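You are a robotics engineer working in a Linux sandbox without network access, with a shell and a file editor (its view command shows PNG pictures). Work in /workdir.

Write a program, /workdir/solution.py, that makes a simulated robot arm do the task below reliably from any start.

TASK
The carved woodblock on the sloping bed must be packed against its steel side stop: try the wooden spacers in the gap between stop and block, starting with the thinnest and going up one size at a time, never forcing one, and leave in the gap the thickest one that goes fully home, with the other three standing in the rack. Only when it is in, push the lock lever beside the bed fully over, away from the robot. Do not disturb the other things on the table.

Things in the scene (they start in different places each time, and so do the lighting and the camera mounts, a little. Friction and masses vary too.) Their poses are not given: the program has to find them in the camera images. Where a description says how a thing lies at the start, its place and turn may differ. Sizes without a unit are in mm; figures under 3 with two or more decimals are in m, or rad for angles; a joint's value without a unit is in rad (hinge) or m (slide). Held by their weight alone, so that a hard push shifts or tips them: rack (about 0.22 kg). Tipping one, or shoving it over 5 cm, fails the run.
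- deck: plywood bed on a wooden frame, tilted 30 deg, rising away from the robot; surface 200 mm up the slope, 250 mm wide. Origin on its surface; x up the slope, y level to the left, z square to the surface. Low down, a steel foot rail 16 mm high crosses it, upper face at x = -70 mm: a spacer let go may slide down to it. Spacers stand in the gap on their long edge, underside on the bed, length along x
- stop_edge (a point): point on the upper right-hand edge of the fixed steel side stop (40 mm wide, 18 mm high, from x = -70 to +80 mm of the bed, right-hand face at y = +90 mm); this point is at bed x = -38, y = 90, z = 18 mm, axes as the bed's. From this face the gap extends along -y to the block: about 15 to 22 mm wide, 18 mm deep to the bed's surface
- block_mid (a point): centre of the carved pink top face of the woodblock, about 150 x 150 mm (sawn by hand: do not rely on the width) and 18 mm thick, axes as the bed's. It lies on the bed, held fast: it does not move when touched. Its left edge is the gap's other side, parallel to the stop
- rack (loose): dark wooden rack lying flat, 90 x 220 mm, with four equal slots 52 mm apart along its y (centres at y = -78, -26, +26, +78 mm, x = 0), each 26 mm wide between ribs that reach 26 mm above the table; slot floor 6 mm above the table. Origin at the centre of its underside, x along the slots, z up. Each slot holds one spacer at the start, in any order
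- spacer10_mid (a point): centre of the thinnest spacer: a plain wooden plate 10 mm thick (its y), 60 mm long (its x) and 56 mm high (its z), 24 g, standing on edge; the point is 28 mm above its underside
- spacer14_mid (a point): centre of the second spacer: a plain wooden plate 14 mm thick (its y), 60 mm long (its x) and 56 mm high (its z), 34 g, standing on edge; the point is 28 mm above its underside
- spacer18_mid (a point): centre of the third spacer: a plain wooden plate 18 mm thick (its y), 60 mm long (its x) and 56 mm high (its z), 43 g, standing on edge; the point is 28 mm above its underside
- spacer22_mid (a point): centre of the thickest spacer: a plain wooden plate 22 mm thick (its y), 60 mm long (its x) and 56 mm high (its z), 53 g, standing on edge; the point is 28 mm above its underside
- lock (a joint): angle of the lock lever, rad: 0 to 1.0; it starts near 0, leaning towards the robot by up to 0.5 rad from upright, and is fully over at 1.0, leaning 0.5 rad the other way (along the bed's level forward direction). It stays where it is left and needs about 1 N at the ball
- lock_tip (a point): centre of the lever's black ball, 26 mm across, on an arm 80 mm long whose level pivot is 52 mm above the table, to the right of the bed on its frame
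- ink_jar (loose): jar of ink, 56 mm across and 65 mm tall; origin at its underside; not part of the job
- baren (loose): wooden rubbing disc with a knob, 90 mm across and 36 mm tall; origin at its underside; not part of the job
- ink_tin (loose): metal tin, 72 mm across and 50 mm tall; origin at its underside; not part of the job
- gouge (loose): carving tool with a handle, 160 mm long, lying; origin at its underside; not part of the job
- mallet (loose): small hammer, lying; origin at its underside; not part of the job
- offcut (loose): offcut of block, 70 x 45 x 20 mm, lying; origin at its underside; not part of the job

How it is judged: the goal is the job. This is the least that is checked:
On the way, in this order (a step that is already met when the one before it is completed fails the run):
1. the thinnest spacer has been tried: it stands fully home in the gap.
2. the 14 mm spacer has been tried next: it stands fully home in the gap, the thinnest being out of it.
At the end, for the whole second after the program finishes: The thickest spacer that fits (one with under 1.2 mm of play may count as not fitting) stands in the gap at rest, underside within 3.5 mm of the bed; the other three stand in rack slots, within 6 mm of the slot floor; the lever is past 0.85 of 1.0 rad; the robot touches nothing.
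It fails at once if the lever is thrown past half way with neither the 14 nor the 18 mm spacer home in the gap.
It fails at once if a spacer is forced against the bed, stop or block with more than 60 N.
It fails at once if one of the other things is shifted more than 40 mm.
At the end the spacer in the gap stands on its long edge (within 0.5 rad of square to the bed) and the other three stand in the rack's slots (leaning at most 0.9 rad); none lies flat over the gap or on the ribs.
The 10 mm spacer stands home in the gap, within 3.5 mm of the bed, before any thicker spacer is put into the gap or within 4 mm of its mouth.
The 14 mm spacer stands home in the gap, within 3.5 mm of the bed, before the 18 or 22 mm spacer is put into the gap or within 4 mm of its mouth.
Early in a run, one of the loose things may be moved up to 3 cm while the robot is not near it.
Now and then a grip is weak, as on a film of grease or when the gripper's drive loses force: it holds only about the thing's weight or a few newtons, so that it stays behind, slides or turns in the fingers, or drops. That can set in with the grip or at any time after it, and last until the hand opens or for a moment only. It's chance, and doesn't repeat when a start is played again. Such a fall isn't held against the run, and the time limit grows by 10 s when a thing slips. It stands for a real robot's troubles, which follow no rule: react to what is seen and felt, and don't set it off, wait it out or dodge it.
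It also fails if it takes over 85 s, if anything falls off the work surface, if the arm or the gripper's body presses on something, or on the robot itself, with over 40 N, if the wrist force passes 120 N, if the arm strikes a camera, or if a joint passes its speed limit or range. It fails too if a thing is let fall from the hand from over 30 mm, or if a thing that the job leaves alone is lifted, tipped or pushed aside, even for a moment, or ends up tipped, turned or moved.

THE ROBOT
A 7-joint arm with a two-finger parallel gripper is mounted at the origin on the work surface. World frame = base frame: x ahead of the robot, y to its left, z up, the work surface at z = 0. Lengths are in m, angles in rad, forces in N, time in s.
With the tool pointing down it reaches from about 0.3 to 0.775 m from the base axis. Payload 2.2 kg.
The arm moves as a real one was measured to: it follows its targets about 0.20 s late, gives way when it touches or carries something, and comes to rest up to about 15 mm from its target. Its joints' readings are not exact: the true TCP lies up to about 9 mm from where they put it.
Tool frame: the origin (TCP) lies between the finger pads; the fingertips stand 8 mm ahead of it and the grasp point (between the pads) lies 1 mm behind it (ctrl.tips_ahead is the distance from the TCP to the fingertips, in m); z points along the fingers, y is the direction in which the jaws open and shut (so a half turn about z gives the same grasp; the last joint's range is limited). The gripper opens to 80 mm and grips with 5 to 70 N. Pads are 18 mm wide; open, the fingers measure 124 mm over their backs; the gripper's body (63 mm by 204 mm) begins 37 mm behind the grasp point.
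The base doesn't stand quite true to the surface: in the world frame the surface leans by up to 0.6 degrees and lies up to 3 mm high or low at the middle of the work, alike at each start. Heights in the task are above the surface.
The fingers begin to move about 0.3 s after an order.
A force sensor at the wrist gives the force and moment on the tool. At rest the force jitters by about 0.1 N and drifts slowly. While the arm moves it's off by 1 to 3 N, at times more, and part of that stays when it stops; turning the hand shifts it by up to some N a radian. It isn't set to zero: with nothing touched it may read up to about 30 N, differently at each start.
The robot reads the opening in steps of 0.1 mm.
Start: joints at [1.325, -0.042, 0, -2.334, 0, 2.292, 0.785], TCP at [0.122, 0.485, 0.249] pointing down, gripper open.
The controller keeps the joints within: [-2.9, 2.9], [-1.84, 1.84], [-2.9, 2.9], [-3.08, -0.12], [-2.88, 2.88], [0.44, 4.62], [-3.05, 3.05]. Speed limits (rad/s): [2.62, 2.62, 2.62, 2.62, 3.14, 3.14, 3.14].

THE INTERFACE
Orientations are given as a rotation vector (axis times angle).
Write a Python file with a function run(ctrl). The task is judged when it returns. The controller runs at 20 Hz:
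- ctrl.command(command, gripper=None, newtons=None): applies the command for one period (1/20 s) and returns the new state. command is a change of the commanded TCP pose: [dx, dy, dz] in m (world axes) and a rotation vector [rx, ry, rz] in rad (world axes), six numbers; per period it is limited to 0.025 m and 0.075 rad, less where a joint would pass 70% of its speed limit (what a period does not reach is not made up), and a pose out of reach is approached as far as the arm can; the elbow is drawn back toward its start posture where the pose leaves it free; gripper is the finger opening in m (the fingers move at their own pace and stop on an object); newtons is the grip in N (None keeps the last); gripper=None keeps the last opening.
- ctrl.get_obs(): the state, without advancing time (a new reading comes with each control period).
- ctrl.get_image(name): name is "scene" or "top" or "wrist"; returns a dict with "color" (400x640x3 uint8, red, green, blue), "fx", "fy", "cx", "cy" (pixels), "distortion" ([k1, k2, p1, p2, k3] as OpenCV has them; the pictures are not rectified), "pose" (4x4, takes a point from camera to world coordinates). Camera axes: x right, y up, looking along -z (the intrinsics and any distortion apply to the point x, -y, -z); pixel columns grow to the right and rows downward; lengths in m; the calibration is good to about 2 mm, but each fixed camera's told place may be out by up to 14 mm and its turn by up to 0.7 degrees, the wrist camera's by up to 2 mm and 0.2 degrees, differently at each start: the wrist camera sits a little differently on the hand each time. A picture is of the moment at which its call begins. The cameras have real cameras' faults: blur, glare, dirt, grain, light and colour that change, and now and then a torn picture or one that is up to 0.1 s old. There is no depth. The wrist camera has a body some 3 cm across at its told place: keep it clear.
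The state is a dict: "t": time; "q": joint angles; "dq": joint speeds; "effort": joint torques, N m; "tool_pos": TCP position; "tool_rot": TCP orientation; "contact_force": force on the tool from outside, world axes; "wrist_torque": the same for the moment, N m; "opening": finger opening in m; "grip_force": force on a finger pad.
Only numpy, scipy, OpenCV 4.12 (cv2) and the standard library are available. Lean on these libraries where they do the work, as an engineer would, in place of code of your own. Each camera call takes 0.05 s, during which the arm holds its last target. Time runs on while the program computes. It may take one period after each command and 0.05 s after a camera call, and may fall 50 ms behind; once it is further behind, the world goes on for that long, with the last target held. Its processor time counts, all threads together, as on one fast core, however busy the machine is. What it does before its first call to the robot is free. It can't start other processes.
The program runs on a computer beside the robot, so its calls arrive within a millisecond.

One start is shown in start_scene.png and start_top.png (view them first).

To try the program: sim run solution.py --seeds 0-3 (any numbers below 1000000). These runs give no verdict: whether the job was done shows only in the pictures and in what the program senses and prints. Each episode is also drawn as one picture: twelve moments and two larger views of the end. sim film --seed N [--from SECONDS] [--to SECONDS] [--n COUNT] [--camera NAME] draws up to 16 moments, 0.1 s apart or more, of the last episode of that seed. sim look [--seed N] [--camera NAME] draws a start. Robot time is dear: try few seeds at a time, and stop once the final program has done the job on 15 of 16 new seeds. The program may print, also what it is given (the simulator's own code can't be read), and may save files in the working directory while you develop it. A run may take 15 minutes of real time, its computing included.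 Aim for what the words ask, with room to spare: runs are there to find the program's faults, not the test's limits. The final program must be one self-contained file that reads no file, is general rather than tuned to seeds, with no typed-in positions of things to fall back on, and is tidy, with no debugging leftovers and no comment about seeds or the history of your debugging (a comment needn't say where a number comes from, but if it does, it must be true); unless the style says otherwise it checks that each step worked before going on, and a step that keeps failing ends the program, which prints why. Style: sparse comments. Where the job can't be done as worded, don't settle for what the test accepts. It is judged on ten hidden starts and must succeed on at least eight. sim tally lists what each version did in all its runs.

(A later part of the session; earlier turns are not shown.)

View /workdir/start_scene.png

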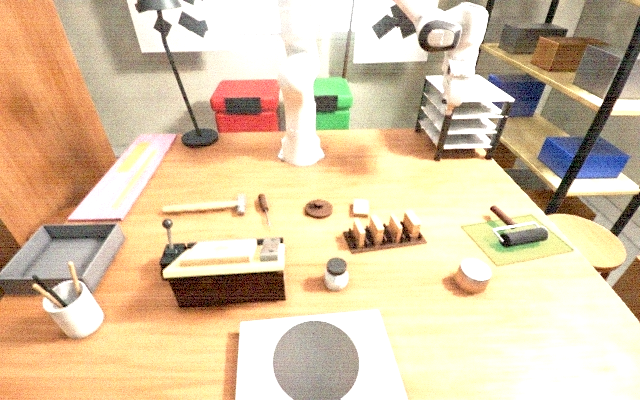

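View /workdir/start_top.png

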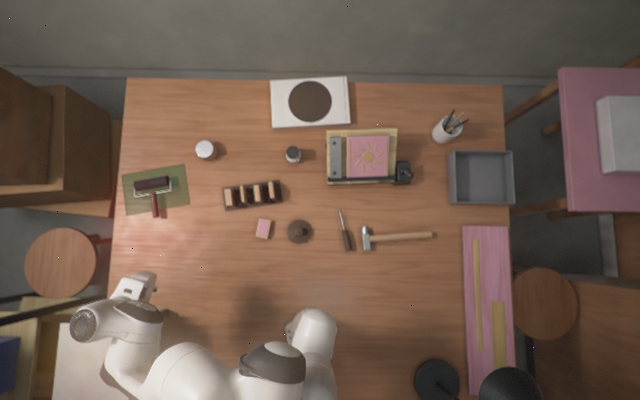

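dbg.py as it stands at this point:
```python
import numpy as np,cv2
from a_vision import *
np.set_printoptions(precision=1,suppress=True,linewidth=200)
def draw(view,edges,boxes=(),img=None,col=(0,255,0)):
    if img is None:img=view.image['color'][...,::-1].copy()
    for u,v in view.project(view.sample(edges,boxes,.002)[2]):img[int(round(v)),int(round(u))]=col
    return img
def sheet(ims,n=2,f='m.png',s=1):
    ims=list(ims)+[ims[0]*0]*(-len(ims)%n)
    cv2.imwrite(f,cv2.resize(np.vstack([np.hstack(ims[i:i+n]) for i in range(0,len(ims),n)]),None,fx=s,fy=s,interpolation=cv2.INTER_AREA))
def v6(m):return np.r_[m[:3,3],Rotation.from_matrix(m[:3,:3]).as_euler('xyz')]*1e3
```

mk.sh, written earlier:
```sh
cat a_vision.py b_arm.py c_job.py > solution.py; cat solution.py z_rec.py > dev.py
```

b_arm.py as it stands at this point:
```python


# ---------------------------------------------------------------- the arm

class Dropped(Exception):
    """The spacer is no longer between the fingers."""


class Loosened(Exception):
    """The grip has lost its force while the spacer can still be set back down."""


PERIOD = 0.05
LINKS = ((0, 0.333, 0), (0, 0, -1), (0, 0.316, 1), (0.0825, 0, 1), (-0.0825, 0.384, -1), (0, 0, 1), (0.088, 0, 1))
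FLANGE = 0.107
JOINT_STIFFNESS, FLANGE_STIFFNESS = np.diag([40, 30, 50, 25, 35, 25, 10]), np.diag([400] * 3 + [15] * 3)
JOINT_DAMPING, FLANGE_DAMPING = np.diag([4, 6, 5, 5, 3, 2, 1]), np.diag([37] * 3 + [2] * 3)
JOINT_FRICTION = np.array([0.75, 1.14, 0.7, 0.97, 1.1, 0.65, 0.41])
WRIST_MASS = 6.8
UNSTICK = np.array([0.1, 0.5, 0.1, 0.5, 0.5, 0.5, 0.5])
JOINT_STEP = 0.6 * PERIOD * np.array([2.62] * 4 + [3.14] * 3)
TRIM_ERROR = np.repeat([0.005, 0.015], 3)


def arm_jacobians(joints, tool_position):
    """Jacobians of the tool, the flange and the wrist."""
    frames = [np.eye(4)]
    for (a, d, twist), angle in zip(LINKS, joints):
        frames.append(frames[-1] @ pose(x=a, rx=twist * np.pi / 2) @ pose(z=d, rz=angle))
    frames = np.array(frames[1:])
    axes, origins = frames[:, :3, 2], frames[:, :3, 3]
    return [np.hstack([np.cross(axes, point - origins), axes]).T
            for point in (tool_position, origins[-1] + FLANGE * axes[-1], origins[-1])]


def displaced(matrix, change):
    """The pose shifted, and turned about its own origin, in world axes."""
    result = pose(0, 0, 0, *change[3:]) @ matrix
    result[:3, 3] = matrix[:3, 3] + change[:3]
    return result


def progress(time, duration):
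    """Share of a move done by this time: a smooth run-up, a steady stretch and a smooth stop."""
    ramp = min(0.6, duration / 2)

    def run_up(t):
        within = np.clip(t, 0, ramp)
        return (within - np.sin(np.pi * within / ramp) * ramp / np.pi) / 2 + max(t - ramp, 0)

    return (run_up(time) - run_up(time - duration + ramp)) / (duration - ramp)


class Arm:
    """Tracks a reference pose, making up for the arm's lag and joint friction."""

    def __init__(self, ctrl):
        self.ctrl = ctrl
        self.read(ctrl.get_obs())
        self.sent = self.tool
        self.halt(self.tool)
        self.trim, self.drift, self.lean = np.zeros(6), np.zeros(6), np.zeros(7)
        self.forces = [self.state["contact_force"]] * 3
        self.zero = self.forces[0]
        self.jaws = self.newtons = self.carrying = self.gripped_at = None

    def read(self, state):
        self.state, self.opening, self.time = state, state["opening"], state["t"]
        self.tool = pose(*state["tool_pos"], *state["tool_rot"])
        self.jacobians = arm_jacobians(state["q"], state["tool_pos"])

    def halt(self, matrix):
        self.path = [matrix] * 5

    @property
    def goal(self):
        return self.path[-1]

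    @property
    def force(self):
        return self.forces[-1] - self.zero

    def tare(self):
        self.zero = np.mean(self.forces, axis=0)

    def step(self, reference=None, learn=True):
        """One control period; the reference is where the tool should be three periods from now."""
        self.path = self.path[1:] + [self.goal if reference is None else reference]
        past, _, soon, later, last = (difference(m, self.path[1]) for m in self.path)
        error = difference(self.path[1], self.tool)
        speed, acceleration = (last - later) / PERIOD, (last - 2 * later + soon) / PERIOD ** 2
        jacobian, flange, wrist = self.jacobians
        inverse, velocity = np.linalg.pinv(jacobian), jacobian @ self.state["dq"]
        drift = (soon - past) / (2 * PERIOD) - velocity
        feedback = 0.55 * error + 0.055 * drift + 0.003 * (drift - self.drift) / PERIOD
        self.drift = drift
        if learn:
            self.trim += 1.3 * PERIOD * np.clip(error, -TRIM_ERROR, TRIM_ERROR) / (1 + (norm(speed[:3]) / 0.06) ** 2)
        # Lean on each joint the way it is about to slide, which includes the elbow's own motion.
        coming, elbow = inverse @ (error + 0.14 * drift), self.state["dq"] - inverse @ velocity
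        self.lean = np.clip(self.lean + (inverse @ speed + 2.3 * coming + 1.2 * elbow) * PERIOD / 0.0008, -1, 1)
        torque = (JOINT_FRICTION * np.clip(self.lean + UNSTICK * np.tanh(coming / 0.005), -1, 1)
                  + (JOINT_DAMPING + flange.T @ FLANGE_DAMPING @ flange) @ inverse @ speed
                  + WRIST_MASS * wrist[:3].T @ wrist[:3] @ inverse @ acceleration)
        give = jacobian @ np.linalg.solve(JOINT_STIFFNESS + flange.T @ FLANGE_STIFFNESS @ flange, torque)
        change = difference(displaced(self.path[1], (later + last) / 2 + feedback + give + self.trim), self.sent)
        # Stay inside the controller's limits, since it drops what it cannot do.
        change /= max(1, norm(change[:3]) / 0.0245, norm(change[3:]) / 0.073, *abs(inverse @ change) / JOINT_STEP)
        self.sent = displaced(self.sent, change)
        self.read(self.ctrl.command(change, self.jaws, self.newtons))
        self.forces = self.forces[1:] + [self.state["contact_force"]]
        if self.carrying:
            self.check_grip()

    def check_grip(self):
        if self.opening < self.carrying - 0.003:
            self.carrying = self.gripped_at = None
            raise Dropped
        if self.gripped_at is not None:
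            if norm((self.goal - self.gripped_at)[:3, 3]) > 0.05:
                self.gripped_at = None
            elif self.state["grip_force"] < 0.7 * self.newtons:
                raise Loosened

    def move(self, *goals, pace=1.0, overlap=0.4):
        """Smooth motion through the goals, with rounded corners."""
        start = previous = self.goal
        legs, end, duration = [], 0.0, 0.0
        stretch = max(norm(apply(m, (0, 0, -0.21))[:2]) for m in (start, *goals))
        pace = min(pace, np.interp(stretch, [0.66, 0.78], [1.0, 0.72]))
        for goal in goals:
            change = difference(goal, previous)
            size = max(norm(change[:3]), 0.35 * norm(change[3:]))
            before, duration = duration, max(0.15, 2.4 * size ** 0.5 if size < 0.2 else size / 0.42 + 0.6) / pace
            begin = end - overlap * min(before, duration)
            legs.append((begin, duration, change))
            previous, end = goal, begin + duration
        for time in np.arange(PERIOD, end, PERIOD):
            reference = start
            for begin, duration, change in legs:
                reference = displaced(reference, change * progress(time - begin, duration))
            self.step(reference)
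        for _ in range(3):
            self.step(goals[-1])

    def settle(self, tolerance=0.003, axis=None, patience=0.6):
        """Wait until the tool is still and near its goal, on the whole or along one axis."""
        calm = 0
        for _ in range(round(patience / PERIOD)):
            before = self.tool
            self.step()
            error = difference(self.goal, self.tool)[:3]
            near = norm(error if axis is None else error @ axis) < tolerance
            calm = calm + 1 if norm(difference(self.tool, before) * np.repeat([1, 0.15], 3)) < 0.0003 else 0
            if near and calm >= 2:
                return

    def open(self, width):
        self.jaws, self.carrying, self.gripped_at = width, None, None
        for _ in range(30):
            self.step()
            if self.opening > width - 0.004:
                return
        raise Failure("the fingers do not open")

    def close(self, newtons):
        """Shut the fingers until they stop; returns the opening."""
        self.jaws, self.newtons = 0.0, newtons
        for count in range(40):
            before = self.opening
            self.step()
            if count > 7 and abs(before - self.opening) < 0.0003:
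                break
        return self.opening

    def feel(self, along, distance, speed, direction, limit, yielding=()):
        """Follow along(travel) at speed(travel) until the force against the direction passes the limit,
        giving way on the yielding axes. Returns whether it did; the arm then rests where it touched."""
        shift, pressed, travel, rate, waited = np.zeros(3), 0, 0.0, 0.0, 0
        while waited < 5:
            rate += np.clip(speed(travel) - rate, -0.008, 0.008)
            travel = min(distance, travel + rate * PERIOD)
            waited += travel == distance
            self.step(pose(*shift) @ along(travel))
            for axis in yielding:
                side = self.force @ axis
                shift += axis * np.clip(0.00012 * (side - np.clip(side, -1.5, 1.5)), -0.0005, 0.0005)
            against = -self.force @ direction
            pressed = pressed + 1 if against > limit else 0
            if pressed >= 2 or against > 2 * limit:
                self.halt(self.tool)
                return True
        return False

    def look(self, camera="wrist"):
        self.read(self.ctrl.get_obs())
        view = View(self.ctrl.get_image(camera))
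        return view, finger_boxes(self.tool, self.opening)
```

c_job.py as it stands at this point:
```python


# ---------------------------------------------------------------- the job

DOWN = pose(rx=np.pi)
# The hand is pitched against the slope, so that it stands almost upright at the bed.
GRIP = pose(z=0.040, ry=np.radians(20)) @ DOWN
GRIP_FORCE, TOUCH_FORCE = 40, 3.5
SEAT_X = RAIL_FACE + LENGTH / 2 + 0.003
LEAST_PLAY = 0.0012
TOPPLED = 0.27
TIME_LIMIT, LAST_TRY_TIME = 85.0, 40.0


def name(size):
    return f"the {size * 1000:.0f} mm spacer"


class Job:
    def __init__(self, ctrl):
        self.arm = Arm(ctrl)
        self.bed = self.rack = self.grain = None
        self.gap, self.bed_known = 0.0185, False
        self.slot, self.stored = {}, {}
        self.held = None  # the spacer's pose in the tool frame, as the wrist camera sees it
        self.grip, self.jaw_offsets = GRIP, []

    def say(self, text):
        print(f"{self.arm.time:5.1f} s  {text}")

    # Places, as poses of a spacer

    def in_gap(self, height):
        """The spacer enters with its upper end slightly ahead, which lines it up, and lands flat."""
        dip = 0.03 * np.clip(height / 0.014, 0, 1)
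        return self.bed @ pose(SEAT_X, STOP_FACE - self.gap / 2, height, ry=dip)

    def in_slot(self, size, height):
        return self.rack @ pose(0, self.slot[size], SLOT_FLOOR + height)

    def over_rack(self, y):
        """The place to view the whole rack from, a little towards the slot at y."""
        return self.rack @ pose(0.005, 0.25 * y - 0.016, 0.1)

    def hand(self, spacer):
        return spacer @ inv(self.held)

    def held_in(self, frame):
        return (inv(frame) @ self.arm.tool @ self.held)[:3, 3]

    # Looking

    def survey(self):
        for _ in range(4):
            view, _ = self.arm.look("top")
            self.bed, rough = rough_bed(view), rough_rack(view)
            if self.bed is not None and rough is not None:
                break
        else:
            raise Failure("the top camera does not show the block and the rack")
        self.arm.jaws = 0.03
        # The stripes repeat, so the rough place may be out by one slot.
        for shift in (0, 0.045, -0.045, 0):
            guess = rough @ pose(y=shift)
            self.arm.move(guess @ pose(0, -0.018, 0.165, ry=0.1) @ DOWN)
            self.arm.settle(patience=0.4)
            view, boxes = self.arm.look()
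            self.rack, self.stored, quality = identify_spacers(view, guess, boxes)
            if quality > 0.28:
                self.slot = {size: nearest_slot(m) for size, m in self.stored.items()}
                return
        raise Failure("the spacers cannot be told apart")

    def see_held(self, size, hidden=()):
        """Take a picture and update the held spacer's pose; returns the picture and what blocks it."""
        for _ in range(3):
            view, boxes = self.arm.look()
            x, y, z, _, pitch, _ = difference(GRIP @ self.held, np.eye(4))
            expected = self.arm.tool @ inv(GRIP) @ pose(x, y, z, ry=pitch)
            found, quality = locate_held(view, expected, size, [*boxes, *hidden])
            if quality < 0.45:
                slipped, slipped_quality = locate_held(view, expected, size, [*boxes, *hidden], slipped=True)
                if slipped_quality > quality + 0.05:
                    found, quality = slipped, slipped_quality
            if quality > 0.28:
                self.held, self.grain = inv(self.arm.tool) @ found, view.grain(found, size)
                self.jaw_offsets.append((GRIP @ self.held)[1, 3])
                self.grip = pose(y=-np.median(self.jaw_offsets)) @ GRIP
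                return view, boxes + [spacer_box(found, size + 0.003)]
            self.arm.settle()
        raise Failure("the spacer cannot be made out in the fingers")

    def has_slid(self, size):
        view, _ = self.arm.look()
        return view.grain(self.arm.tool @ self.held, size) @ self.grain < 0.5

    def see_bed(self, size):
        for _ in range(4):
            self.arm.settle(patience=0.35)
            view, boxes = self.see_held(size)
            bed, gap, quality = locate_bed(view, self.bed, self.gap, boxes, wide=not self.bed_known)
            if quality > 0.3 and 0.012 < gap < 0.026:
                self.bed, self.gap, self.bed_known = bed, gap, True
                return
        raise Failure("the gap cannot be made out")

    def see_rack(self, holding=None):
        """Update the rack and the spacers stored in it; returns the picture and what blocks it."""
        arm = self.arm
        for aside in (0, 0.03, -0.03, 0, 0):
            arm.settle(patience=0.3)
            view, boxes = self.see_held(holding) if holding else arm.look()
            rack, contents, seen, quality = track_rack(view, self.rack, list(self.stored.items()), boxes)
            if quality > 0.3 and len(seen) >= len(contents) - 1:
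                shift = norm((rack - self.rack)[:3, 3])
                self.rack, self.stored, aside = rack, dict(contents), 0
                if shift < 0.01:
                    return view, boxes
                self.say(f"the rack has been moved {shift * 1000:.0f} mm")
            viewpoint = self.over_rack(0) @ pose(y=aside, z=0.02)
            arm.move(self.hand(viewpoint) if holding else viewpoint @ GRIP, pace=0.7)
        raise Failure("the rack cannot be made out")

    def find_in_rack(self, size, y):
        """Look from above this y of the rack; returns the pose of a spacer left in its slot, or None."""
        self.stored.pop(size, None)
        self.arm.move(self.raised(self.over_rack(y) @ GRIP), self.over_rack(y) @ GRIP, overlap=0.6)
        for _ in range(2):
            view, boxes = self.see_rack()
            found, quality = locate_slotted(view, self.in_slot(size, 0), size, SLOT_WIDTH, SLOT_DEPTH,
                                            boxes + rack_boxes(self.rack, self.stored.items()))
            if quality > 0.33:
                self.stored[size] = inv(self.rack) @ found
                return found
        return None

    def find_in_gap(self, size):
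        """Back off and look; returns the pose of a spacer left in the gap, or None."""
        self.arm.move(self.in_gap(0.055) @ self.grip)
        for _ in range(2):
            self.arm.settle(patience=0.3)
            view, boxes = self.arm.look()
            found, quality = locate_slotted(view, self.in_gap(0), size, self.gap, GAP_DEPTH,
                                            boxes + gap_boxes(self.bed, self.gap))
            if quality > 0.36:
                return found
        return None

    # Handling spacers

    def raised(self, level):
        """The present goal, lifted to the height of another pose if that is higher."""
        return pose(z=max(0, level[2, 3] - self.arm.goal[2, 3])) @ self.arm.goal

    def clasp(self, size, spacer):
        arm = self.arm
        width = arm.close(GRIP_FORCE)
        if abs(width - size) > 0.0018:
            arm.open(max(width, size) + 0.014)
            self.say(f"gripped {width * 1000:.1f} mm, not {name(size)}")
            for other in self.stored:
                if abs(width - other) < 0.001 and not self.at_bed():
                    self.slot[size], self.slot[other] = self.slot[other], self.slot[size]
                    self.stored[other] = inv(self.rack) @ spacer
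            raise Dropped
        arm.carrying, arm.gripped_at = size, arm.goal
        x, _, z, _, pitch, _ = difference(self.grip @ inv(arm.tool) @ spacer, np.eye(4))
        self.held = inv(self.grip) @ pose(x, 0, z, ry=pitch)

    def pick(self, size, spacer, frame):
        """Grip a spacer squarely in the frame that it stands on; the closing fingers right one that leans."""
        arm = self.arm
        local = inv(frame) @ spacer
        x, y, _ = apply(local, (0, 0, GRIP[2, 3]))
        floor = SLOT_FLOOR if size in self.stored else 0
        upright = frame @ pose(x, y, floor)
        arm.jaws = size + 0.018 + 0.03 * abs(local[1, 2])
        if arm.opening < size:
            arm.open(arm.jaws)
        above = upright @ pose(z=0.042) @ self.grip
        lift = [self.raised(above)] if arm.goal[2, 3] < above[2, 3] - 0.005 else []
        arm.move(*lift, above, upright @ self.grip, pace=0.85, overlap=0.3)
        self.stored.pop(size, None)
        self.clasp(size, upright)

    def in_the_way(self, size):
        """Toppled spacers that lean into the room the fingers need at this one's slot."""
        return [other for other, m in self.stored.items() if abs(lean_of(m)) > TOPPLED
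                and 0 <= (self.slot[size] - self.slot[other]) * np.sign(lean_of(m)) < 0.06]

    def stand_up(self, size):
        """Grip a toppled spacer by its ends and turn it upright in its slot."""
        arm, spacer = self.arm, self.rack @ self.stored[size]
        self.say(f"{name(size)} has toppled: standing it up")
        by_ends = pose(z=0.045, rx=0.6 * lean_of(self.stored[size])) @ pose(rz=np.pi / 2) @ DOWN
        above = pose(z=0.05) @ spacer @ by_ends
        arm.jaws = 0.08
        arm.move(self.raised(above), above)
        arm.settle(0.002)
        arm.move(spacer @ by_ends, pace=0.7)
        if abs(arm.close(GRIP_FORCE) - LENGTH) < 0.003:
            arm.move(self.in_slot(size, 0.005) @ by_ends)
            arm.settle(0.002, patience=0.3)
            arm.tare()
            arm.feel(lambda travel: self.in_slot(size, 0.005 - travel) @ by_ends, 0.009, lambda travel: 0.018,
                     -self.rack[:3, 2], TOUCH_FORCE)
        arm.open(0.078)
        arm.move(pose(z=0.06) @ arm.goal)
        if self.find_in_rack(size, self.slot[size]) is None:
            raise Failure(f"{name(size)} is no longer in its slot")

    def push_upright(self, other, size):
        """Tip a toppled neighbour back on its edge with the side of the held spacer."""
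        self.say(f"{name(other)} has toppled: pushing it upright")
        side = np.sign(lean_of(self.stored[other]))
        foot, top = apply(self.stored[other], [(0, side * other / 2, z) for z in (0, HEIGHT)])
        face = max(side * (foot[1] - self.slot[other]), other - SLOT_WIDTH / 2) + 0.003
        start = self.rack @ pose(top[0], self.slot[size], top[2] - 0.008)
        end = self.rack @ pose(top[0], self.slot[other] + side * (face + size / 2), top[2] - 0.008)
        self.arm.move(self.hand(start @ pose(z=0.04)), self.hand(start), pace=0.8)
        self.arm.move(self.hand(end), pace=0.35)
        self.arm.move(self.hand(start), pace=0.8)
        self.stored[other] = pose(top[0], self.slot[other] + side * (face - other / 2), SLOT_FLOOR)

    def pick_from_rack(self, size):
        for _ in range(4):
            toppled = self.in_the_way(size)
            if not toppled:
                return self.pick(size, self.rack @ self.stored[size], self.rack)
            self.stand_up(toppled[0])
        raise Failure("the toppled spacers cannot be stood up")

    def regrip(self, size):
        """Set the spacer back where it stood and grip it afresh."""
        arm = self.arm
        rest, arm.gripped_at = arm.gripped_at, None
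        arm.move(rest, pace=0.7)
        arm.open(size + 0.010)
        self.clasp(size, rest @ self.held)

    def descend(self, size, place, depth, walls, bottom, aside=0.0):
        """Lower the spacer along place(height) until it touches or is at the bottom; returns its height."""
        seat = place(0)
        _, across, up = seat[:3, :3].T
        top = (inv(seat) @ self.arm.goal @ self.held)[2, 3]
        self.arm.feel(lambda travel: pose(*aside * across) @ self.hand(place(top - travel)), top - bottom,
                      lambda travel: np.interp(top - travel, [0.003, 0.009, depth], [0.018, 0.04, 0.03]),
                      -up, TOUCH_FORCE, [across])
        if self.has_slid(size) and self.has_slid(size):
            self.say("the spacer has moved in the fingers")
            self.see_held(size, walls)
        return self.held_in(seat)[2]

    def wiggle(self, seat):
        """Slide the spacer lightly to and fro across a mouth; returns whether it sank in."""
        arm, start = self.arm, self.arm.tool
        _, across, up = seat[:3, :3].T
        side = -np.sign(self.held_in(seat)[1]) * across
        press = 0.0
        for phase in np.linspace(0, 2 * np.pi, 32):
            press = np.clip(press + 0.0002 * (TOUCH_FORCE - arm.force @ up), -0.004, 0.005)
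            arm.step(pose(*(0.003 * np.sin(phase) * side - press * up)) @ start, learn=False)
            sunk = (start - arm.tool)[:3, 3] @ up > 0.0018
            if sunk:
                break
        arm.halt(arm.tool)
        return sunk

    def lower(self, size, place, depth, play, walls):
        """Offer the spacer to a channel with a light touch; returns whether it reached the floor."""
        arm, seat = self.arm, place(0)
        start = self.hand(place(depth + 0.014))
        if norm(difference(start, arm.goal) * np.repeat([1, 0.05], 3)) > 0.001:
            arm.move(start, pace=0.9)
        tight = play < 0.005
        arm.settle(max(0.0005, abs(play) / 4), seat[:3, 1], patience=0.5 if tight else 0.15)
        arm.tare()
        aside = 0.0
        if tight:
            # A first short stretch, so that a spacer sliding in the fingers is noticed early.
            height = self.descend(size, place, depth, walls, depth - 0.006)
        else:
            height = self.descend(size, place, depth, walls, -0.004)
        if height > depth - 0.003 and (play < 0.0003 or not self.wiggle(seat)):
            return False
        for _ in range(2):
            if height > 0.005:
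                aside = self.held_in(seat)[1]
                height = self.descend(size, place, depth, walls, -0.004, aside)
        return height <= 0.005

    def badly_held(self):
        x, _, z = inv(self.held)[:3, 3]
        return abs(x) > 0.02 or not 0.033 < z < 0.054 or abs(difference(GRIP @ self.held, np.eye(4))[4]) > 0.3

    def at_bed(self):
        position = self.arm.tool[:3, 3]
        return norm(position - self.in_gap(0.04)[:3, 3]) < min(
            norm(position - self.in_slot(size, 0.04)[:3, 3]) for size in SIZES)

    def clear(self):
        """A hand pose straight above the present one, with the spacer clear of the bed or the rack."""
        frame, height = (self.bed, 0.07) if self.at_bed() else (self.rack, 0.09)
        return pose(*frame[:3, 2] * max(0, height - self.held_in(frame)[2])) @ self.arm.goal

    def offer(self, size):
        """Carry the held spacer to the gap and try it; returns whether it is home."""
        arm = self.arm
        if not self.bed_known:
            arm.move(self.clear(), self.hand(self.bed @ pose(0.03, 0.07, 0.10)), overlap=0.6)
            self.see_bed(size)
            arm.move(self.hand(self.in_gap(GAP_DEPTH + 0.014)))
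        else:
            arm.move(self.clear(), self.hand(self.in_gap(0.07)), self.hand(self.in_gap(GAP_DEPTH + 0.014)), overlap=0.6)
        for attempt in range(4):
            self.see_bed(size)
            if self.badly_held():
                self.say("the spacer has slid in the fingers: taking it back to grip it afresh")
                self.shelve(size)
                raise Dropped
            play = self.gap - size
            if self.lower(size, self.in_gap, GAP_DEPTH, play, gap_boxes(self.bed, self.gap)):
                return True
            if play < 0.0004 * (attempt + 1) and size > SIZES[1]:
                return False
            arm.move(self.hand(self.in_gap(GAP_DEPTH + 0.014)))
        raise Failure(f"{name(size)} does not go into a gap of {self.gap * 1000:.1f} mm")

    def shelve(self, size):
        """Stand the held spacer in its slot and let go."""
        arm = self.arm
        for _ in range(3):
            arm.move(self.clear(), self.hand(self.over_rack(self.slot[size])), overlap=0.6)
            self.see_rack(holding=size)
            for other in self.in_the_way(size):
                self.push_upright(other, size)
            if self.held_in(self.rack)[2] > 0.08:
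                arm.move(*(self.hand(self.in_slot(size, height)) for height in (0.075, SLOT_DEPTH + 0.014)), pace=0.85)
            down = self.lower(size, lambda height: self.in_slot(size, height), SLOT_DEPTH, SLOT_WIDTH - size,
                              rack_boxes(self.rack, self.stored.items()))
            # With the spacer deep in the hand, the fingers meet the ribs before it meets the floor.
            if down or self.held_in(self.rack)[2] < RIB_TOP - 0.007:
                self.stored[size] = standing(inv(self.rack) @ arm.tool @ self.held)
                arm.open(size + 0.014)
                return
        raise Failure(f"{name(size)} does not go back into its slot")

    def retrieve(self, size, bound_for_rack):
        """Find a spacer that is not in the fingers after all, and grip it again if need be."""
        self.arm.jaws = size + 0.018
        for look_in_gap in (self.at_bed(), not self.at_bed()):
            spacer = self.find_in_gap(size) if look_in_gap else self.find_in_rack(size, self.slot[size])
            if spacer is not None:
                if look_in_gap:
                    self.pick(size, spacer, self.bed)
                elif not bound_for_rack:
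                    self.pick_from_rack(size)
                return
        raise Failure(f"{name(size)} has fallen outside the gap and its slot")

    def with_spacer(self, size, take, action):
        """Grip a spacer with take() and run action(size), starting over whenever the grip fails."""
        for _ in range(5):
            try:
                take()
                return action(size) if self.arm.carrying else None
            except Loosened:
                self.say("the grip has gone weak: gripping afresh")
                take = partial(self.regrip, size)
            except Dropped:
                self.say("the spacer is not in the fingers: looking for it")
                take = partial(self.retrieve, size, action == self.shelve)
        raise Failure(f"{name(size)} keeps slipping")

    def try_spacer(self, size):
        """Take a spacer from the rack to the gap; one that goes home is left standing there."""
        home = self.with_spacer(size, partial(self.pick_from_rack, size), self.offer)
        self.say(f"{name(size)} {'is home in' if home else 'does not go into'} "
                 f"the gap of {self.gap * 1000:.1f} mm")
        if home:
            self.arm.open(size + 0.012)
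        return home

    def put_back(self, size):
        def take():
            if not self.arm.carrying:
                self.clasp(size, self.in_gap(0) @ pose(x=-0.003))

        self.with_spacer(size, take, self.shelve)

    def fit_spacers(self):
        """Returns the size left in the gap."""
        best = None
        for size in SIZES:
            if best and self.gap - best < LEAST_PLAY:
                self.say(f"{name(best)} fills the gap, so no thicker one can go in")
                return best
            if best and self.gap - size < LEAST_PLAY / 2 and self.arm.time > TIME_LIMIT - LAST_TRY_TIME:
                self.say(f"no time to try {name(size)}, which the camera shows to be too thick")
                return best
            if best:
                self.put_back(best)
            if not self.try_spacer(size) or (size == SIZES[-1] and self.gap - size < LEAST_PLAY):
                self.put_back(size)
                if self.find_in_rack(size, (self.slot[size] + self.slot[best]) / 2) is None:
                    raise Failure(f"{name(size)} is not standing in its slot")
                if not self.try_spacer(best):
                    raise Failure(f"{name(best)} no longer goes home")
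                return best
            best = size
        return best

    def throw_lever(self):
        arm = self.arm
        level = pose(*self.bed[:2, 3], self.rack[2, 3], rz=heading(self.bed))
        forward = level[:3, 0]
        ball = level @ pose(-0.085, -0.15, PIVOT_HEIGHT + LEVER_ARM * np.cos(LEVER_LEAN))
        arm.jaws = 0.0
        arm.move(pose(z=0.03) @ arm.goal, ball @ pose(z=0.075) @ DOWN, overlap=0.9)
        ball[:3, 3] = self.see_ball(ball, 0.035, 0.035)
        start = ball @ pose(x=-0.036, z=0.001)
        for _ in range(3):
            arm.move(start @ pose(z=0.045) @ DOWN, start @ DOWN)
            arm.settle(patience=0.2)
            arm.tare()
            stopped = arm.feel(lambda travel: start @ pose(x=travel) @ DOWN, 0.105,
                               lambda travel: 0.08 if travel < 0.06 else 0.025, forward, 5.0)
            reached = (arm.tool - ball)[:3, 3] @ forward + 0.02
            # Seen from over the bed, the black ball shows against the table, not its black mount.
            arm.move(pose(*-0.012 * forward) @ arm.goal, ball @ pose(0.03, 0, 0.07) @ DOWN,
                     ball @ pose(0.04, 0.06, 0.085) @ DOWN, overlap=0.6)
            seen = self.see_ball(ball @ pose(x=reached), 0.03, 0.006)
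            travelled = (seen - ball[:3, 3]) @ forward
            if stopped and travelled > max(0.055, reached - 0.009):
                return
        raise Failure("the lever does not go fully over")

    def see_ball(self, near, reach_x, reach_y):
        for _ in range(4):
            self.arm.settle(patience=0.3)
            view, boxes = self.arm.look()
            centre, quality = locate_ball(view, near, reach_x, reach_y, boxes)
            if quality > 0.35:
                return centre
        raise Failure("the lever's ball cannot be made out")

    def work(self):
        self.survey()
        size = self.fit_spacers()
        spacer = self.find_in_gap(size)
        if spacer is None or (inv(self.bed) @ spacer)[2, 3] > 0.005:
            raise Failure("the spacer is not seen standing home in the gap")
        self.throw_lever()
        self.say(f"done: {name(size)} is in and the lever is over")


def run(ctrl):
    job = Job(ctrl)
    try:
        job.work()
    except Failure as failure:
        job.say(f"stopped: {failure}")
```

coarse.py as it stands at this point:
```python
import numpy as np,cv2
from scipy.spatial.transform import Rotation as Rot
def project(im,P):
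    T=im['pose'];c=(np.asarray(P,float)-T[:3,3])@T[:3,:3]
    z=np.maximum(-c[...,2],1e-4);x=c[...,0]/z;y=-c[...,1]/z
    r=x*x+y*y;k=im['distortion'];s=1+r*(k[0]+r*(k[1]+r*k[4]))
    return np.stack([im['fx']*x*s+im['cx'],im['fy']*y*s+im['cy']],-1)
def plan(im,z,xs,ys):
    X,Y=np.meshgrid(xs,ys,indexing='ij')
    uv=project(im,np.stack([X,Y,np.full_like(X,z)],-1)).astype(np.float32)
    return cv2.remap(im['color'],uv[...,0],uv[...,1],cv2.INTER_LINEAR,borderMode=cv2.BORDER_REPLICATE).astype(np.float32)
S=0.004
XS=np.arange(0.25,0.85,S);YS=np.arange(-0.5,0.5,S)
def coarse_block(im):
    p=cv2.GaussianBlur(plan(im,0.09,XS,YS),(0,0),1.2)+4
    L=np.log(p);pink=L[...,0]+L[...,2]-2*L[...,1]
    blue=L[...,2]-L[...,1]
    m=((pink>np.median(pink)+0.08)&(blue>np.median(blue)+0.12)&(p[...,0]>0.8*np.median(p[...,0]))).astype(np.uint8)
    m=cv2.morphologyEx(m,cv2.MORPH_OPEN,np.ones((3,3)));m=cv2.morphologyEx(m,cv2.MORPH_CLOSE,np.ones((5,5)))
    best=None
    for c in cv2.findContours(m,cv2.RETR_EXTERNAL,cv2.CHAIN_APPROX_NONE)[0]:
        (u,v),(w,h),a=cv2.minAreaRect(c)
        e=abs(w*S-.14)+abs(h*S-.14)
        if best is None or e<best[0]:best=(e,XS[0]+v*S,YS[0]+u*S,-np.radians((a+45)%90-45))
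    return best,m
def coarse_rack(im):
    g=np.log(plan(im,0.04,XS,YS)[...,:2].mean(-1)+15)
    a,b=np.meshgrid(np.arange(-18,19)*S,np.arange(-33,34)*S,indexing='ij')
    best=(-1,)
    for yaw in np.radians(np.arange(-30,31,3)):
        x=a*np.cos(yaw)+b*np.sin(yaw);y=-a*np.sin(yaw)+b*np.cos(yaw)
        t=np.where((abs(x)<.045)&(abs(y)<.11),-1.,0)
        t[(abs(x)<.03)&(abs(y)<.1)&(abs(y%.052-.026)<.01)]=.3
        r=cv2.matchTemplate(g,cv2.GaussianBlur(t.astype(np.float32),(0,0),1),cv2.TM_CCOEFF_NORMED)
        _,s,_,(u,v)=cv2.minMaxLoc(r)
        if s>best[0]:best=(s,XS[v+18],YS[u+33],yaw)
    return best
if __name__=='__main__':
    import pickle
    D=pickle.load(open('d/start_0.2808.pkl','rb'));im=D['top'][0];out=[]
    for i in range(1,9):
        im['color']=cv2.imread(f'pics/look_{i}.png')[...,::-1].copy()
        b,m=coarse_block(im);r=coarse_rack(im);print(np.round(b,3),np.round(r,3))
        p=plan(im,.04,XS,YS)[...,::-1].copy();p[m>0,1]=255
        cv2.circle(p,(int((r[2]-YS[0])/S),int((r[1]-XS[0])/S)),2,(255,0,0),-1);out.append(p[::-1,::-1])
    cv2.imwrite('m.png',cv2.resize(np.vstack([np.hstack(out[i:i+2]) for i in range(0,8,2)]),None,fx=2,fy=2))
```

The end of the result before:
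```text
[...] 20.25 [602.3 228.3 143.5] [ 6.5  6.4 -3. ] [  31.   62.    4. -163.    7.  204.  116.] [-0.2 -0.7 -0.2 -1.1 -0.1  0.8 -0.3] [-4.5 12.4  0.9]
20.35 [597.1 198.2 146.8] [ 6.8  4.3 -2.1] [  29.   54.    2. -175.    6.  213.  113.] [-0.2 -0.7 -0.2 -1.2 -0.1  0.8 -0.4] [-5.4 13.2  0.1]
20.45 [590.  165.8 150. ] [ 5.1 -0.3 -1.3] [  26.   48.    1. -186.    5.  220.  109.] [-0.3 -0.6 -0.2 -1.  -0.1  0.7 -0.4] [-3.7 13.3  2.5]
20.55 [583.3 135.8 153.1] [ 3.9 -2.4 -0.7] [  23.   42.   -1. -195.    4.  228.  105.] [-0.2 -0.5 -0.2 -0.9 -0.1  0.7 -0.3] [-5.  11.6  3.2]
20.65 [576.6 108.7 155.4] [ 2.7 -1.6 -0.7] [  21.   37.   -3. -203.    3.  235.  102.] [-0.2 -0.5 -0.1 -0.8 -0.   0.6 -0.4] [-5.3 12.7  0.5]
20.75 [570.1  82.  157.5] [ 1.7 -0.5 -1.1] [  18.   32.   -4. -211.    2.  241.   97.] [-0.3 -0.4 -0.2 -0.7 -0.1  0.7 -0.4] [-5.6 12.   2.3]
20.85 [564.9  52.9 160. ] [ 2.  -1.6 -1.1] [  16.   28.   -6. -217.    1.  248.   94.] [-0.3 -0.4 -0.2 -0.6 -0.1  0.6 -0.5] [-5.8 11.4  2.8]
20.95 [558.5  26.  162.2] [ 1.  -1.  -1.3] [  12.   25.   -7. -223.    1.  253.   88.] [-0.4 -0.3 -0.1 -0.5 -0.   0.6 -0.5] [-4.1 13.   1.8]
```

```bash
cd /workdir; python3 - <<'E'
s=open('b_arm.py').read()
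a=s.index('    def move(');b=s.index('    def settle')
s=s[:a]+'''    def move(self, *goals, pace=1.0, overlap=0.4, then_jaws=None):
        """Smooth motion through the goals with rounded corners, no faster than the joints can follow."""
        start = previous = self.goal
        legs, end, duration = [], 0.0, 0.0
        for goal in goals:
            change = difference(goal, previous)
            size = max(norm(change[:3]), 0.3 * norm(change[3:]))
            before, duration = duration, max(0.15, 2.4 * size ** 0.5 if size < 0.2 else size / 0.42 + 0.6)
            begin = end - overlap * min(before, duration)
            legs.append((begin, duration, change))
            previous, end = goal, begin + duration

        def reference(time):
            matrix = start
            for leg_begin, leg_duration, leg_change in legs:
                matrix = displaced(matrix, leg_change * progress(time - leg_begin, leg_duration))
            return matrix

        joints, samples = self.state["q"], [reference(time) for time in np.arange(0, end + 0.1, 0.1)]
        for here, there in zip(samples, samples[1:]):
            turn = np.linalg.pinv(arm_jacobians(joints, here[:3, 3])[0]) @ difference(there, here)
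            pace, joints = min(pace, *(0.1 * 0.42 * JOINT_SPEED / (abs(turn) + 1e-9))), joints + turn
        time, keeping_up = 0.0, 1.0
        while time < end:
            lag = norm((self.path[2] - self.tool)[:3, 3])
            keeping_up += np.clip(np.interp(lag, [0.014, 0.035], [1.0, 0.4]) - keeping_up, -0.08, 0.04)
            time += PERIOD * max(pace, 0.25) * keeping_up
            self.step(reference(time))
        if then_jaws is not None:
            self.jaws = then_jaws
        for _ in range(2):
            self.step(goals[-1])

'''+s[b:]
s=s.replace("JOINT_STEP = 0.6 * PERIOD * np.array([2.62] * 4 + [3.14] * 3)","JOINT_SPEED = np.array([2.62] * 4 + [3.14] * 3)\nJOINT_STEP = 0.62 * PERIOD * JOINT_SPEED")
s=s.replace("self.jaws = self.newtons = self.carrying","self.jaws = self.carrying").replace("self.newtons","GRIP_FORCE").replace("PERIOD = 0.05\n","PERIOD, GRIP_FORCE = 0.05, 40\n")
a=s.index('    def close(');b=s.index('    def feel')
s=s[:a]+'''    def close(self):
        """Shut the fingers until they stop; returns the opening."""
        self.jaws, initial = 0.0, self.opening
        for _ in range(30):
            before = self.opening
            self.step()
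            if self.opening < initial - 0.003 and abs(before - self.opening) < 0.0003:
                break
        return self.opening

'''+s[b:]
open('b_arm.py','w').write(s)

s=open('c_job.py').read()
s=s.replace('''# The hand is pitched against the slope, so that it stands almost upright at the bed.
GRIP = pose(z=0.040, ry=np.radians(20)) @ DOWN
GRIP_FORCE, TOUCH_FORCE = 40, 3.5''','''GRIP_HEIGHT, TOUCH_FORCE = 0.040, 3.5''').replace("close(GRIP_FORCE)","close()").replace("GRIP[2, 3]","GRIP_HEIGHT")
s=s.replace("        self.grip, self.jaw_offsets = GRIP, []\n","        self.planned_grip = self.grip = None  # the tool in a spacer's frame, before and after calibration\n        self.jaw_offsets = []\n")
import re
s=re.sub(r"\bGRIP\b","self.planned_grip",s)
s=s.replace('''                return
        raise Failure("the spacers cannot be told apart")
''','''                return
        raise Failure("the spacers cannot be told apart")

    def plan_grip(self):
        """Pitch the hand against the slope, so that the arm neither folds up at the bed nor stretches at the rack."""
        def strain(pitch):
            wrist = pose(z=GRIP_HEIGHT, ry=pitch) @ pose(z=0.21)
            far = max(norm((self.in_slot(size, 0) @ wrist)[:2, 3]) for size in SIZES)
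            near = norm((self.in_gap(0.05) @ wrist)[:2, 3])
            return max(0, far - 0.73) ** 2 + 0.5 * max(0, 0.42 - near) ** 2 + (0.05 * (pitch - 0.35)) ** 2

        self.planned_grip = self.grip = pose(z=GRIP_HEIGHT, ry=min(np.arange(0.1, 0.37, 0.01), key=strain)) @ DOWN
''').replace("        self.survey()\n","        self.survey()\n        self.plan_grip()\n")
s=s.replace("upright @ self.grip, pace=0.85, overlap=0.3)","upright @ self.grip, pace=0.85, overlap=0.3, then_jaws=0.0)")
s=s.replace("def descend(self, size, place, depth, walls, bottom, aside=0.0):","def descend(self, size, place, walls, bottom, speed, aside=0.0):").replace("[0.003, 0.009, depth], [0.018, 0.04, 0.03]","[0.004, 0.012], [0.018, speed]")
a=s.index('        start = self.hand(place(depth + 0.014))');b=s.index('    def badly_held')
s=s[:a]+'''        tight = play < 0.005
        start = self.hand(place(min(depth + 0.014, (inv(seat) @ arm.goal @ self.held)[2, 3])))
        if norm(difference(start, arm.goal) * np.repeat([1, 0.05], 3)) > 0.001:
            arm.move(start, pace=0.9)
        arm.settle(max(0.0005, abs(play) / 4), seat[:3, 1], patience=0.5 if tight else 0.15)
        arm.tare()
        # In a tight channel a short stretch comes first, so that sliding in the fingers is noticed early.
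        height = self.descend(size, place, walls, *((depth - 0.006, 0.026) if tight else (-0.004, 0.045)))
        if height > depth - 0.003 and (play < 0.0003 or not self.wiggle(seat)):
            return False
        for _ in range(2):
            if height > HOME:
                height = self.descend(size, place, walls, -0.004, 0.03, self.held_in(seat)[1])
        return height <= HOME

'''+s[b:]
s=s.replace("TOPPLED = 0.27\n","HOME = 0.005  # allows for the error in the measured height; once let go, a spacer settles\nTOPPLED = 0.27\n")
s=s.replace("for height in (0.075, SLOT_DEPTH + 0.014)), pace=0.85)","for height in (0.078, SLOT_DEPTH + 0.01)), pace=0.9)").replace("0.25 * y - 0.016","0.3 * y - 0.016")
a=s.index('    def fit_spacers');b=s.index('    def throw_lever')
s=s[:a]+'''    def time_for(self, seconds):
        return self.arm.time + seconds + FINISHING_TIME < TIME_LIMIT

    def go_back_to(self, size, too_thick, round_time):
        self.put_back(too_thick)
        if self.find_in_rack(too_thick, self.slot[size]) is None:
            raise Failure(f"{name(too_thick)} is not standing in its slot")
        for other in SIZES:
            if abs(lean_of(self.stored[other])) > TOPPLED and self.time_for(10 + round_time / 2):
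                self.stand_up(other)
        if not self.try_spacer(size):
            raise Failure(f"{name(size)} no longer goes home")

    def fit_spacers(self):
        """Returns the size left in the gap."""
        self.try_spacer(SIZES[0])
        round_time = np.inf
        for best, size in zip(SIZES, SIZES[1:]):
            if self.gap - best < LEAST_PLAY:
                self.say(f"{name(best)} fills the gap, so no thicker one can go in")
                return best
            if size > SIZES[1] and self.gap - size < LEAST_PLAY / 2 and not self.time_for(2 * round_time):
                self.say(f"no time to try {name(size)}, which the camera shows to be too thick")
                return best
            began = self.arm.time
            self.put_back(best)
            home = self.try_spacer(size)
            round_time = min(round_time, self.arm.time - began)
            if not home or (size == SIZES[-1] and self.gap - size < LEAST_PLAY):
                self.go_back_to(best, size, round_time)
                return best
        return SIZES[-1]

'''+s[b:]
s=s.replace("TIME_LIMIT, LAST_TRY_TIME = 85.0, 40.0","TIME_LIMIT, FINISHING_TIME = 85.0, 14.0").replace("(inv(self.bed) @ spacer)[2, 3] > 0.005","(inv(self.bed) @ spacer)[2, 3] > HOME")
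open('c_job.py','w').write(s)
E
sh mk.sh; for s in $(seq 12 51); do sim look --seed $s --camera top; done > looks.txt; python3 - <<'E'
from dbg import *
import pickle
im=pickle.load(open('d/start_0.2991.pkl','rb'))['top'][0];im['pose']=(im['pose']+pickle.load(open('d/start_0.2808.pkl','rb'))['top'][0]['pose'])/2
for s,l in enumerate(open('looks.txt'),12):
    im['color']=cv2.imread(l.split()[-1])[...,::-1].copy();v=View(im);b,r=rough_bed(v),rough_rack(v)
    print(s,b if b is None else v6(b)[[0,1,5]],r if r is None else (v6(r)[[0,1,5]],norm(r[:2,3]).round(2)))
E
```

```text
12 [ 563.6 -158.9 -165.1] (array([ 494.,  324., -170.]), np.float64(0.59))
13 [ 526.7 -144.8 -128.3] (array([ 426.,  292., -170.]), np.float64(0.52))
14 [638.8 -59.2 110.7] (array([430., 208.,  70.]), np.float64(0.48))
15 [ 528.6 -231.  -245. ] (array([614., 240., -70.]), np.float64(0.66))
16 [ 532.9 -150.4  -45.4] (array([550., 216., 200.]), np.float64(0.59))
17 [ 604.8 -337.1  -99.7] (array([518., 288.,  70.]), np.float64(0.59))
18 [ 552.3 -218.1 -260.6] (array([450., 160.,  30.]), np.float64(0.48))
19 [ 553.7 -139.1 -197.4] (array([570., 196.,  60.]), np.float64(0.6))
20 [ 544.7 -200.     0. ] (array([466., 136., 230.]), np.float64(0.49))
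21 [ 492.5 -191.4 -165.1] (array([ 402.,  336., -140.]), np.float64(0.52))
22 [ 600.7 -214.     0. ] (array([550., 324., 200.]), np.float64(0.64))
23 [ 523.7 -147.1 -197.4] (array([ 534.,  236., -130.]), np.float64(0.58))
24 [ 617.4 -128.3  -62.4] (array([ 474.,  148., -170.]), np.float64(0.5))
25 [ 563.9 -241.1  -41.6] (array([498., 148., 200.]), np.float64(0.52))
26 [ 598.7 -100.     0. ] (array([ 606.,  296., -140.]), np.float64(0.67))
27 [ 646.6 -100.6 -128.3] (array([ 486.,  176., -130.]), np.float64(0.52))
28 [ 611.4 -159.4 -191.2] (array([362., 280., 230.]), np.float64(0.46))
29 [ 509.6 -196.7 -124.4] (array([402., 308., -30.]), np.float64(0.51))
30 [ 480.7 -192.     0. ] (array([ 482.,  268., -140.]), np.float64(0.55))
31 [ 474.8 -204.2  -43.5] (array([ 482.,  184., -100.]), np.float64(0.52))
32 [ 664.6 -216.8 -117.1] (array([646., 300., 130.]), np.float64(0.71))
33 [ 656.5 -203.2 -197.4] (array([438., 192.,  60.]), np.float64(0.48))
34 [ 474.7 -196.     0. ] (array([546., 192., 200.]), np.float64(0.58))
35 [ 486.4 -179.5  114.9] (array([558., 148., 230.]), np.float64(0.58))
36 [577.6 -76.3 -73.9] (array([486., 256., 200.]), np.float64(0.55))
37 [ 530.7 -282.     0. ] (array([ 558.,  300., -140.]), np.float64(0.63))
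38 [ 520.7 -278.     0. ] (array([486., 108., -30.]), np.float64(0.5))
39 [ 517.3 -104.4 -119.4] (array([570., 236., -70.]), np.float64(0.62))
40 [ 497.8 -281.8 -237.8] (array([402., 264., -70.]), np.float64(0.48))
41 [ 574.4 -187.7   60.5] (array([518., 236.,  70.]), np.float64(0.57))
42 [ 650.7 -124.     0. ] (array([426., 188., 100.]), np.float64(0.47))
43 [ 614.5 -135.6   88. ] (array([510., 276., -70.]), np.float64(0.58))
44 [ 606.4 -213.4  119.4] (array([530., 268., -30.]), np.float64(0.59))
45 [ 654.3 -161.6   57.1] (array([474., 248.,  40.]), np.float64(0.53))
46 [ 532.7 -204.     0. ] (array([498., 248., 190.]), np.float64(0.56))
47 [ 630.1 -156.6 -146. ] (array([662., 244., 230.]), np.float64(0.71))
48 [610.7 -68.    0. ] (array([462., 236.,   0.]), np.float64(0.52))
49 [ 626.2 -109.9   30.3] (array([426., 308., 270.]), np.float64(0.53))
50 [ 607.2 -215.5   93.5] (array([478., 260.,  70.]), np.float64(0.54))
51 [ 507.7 -203.1 -141.9] (array([510., 124., 130.]), np.float64(0.52))
```

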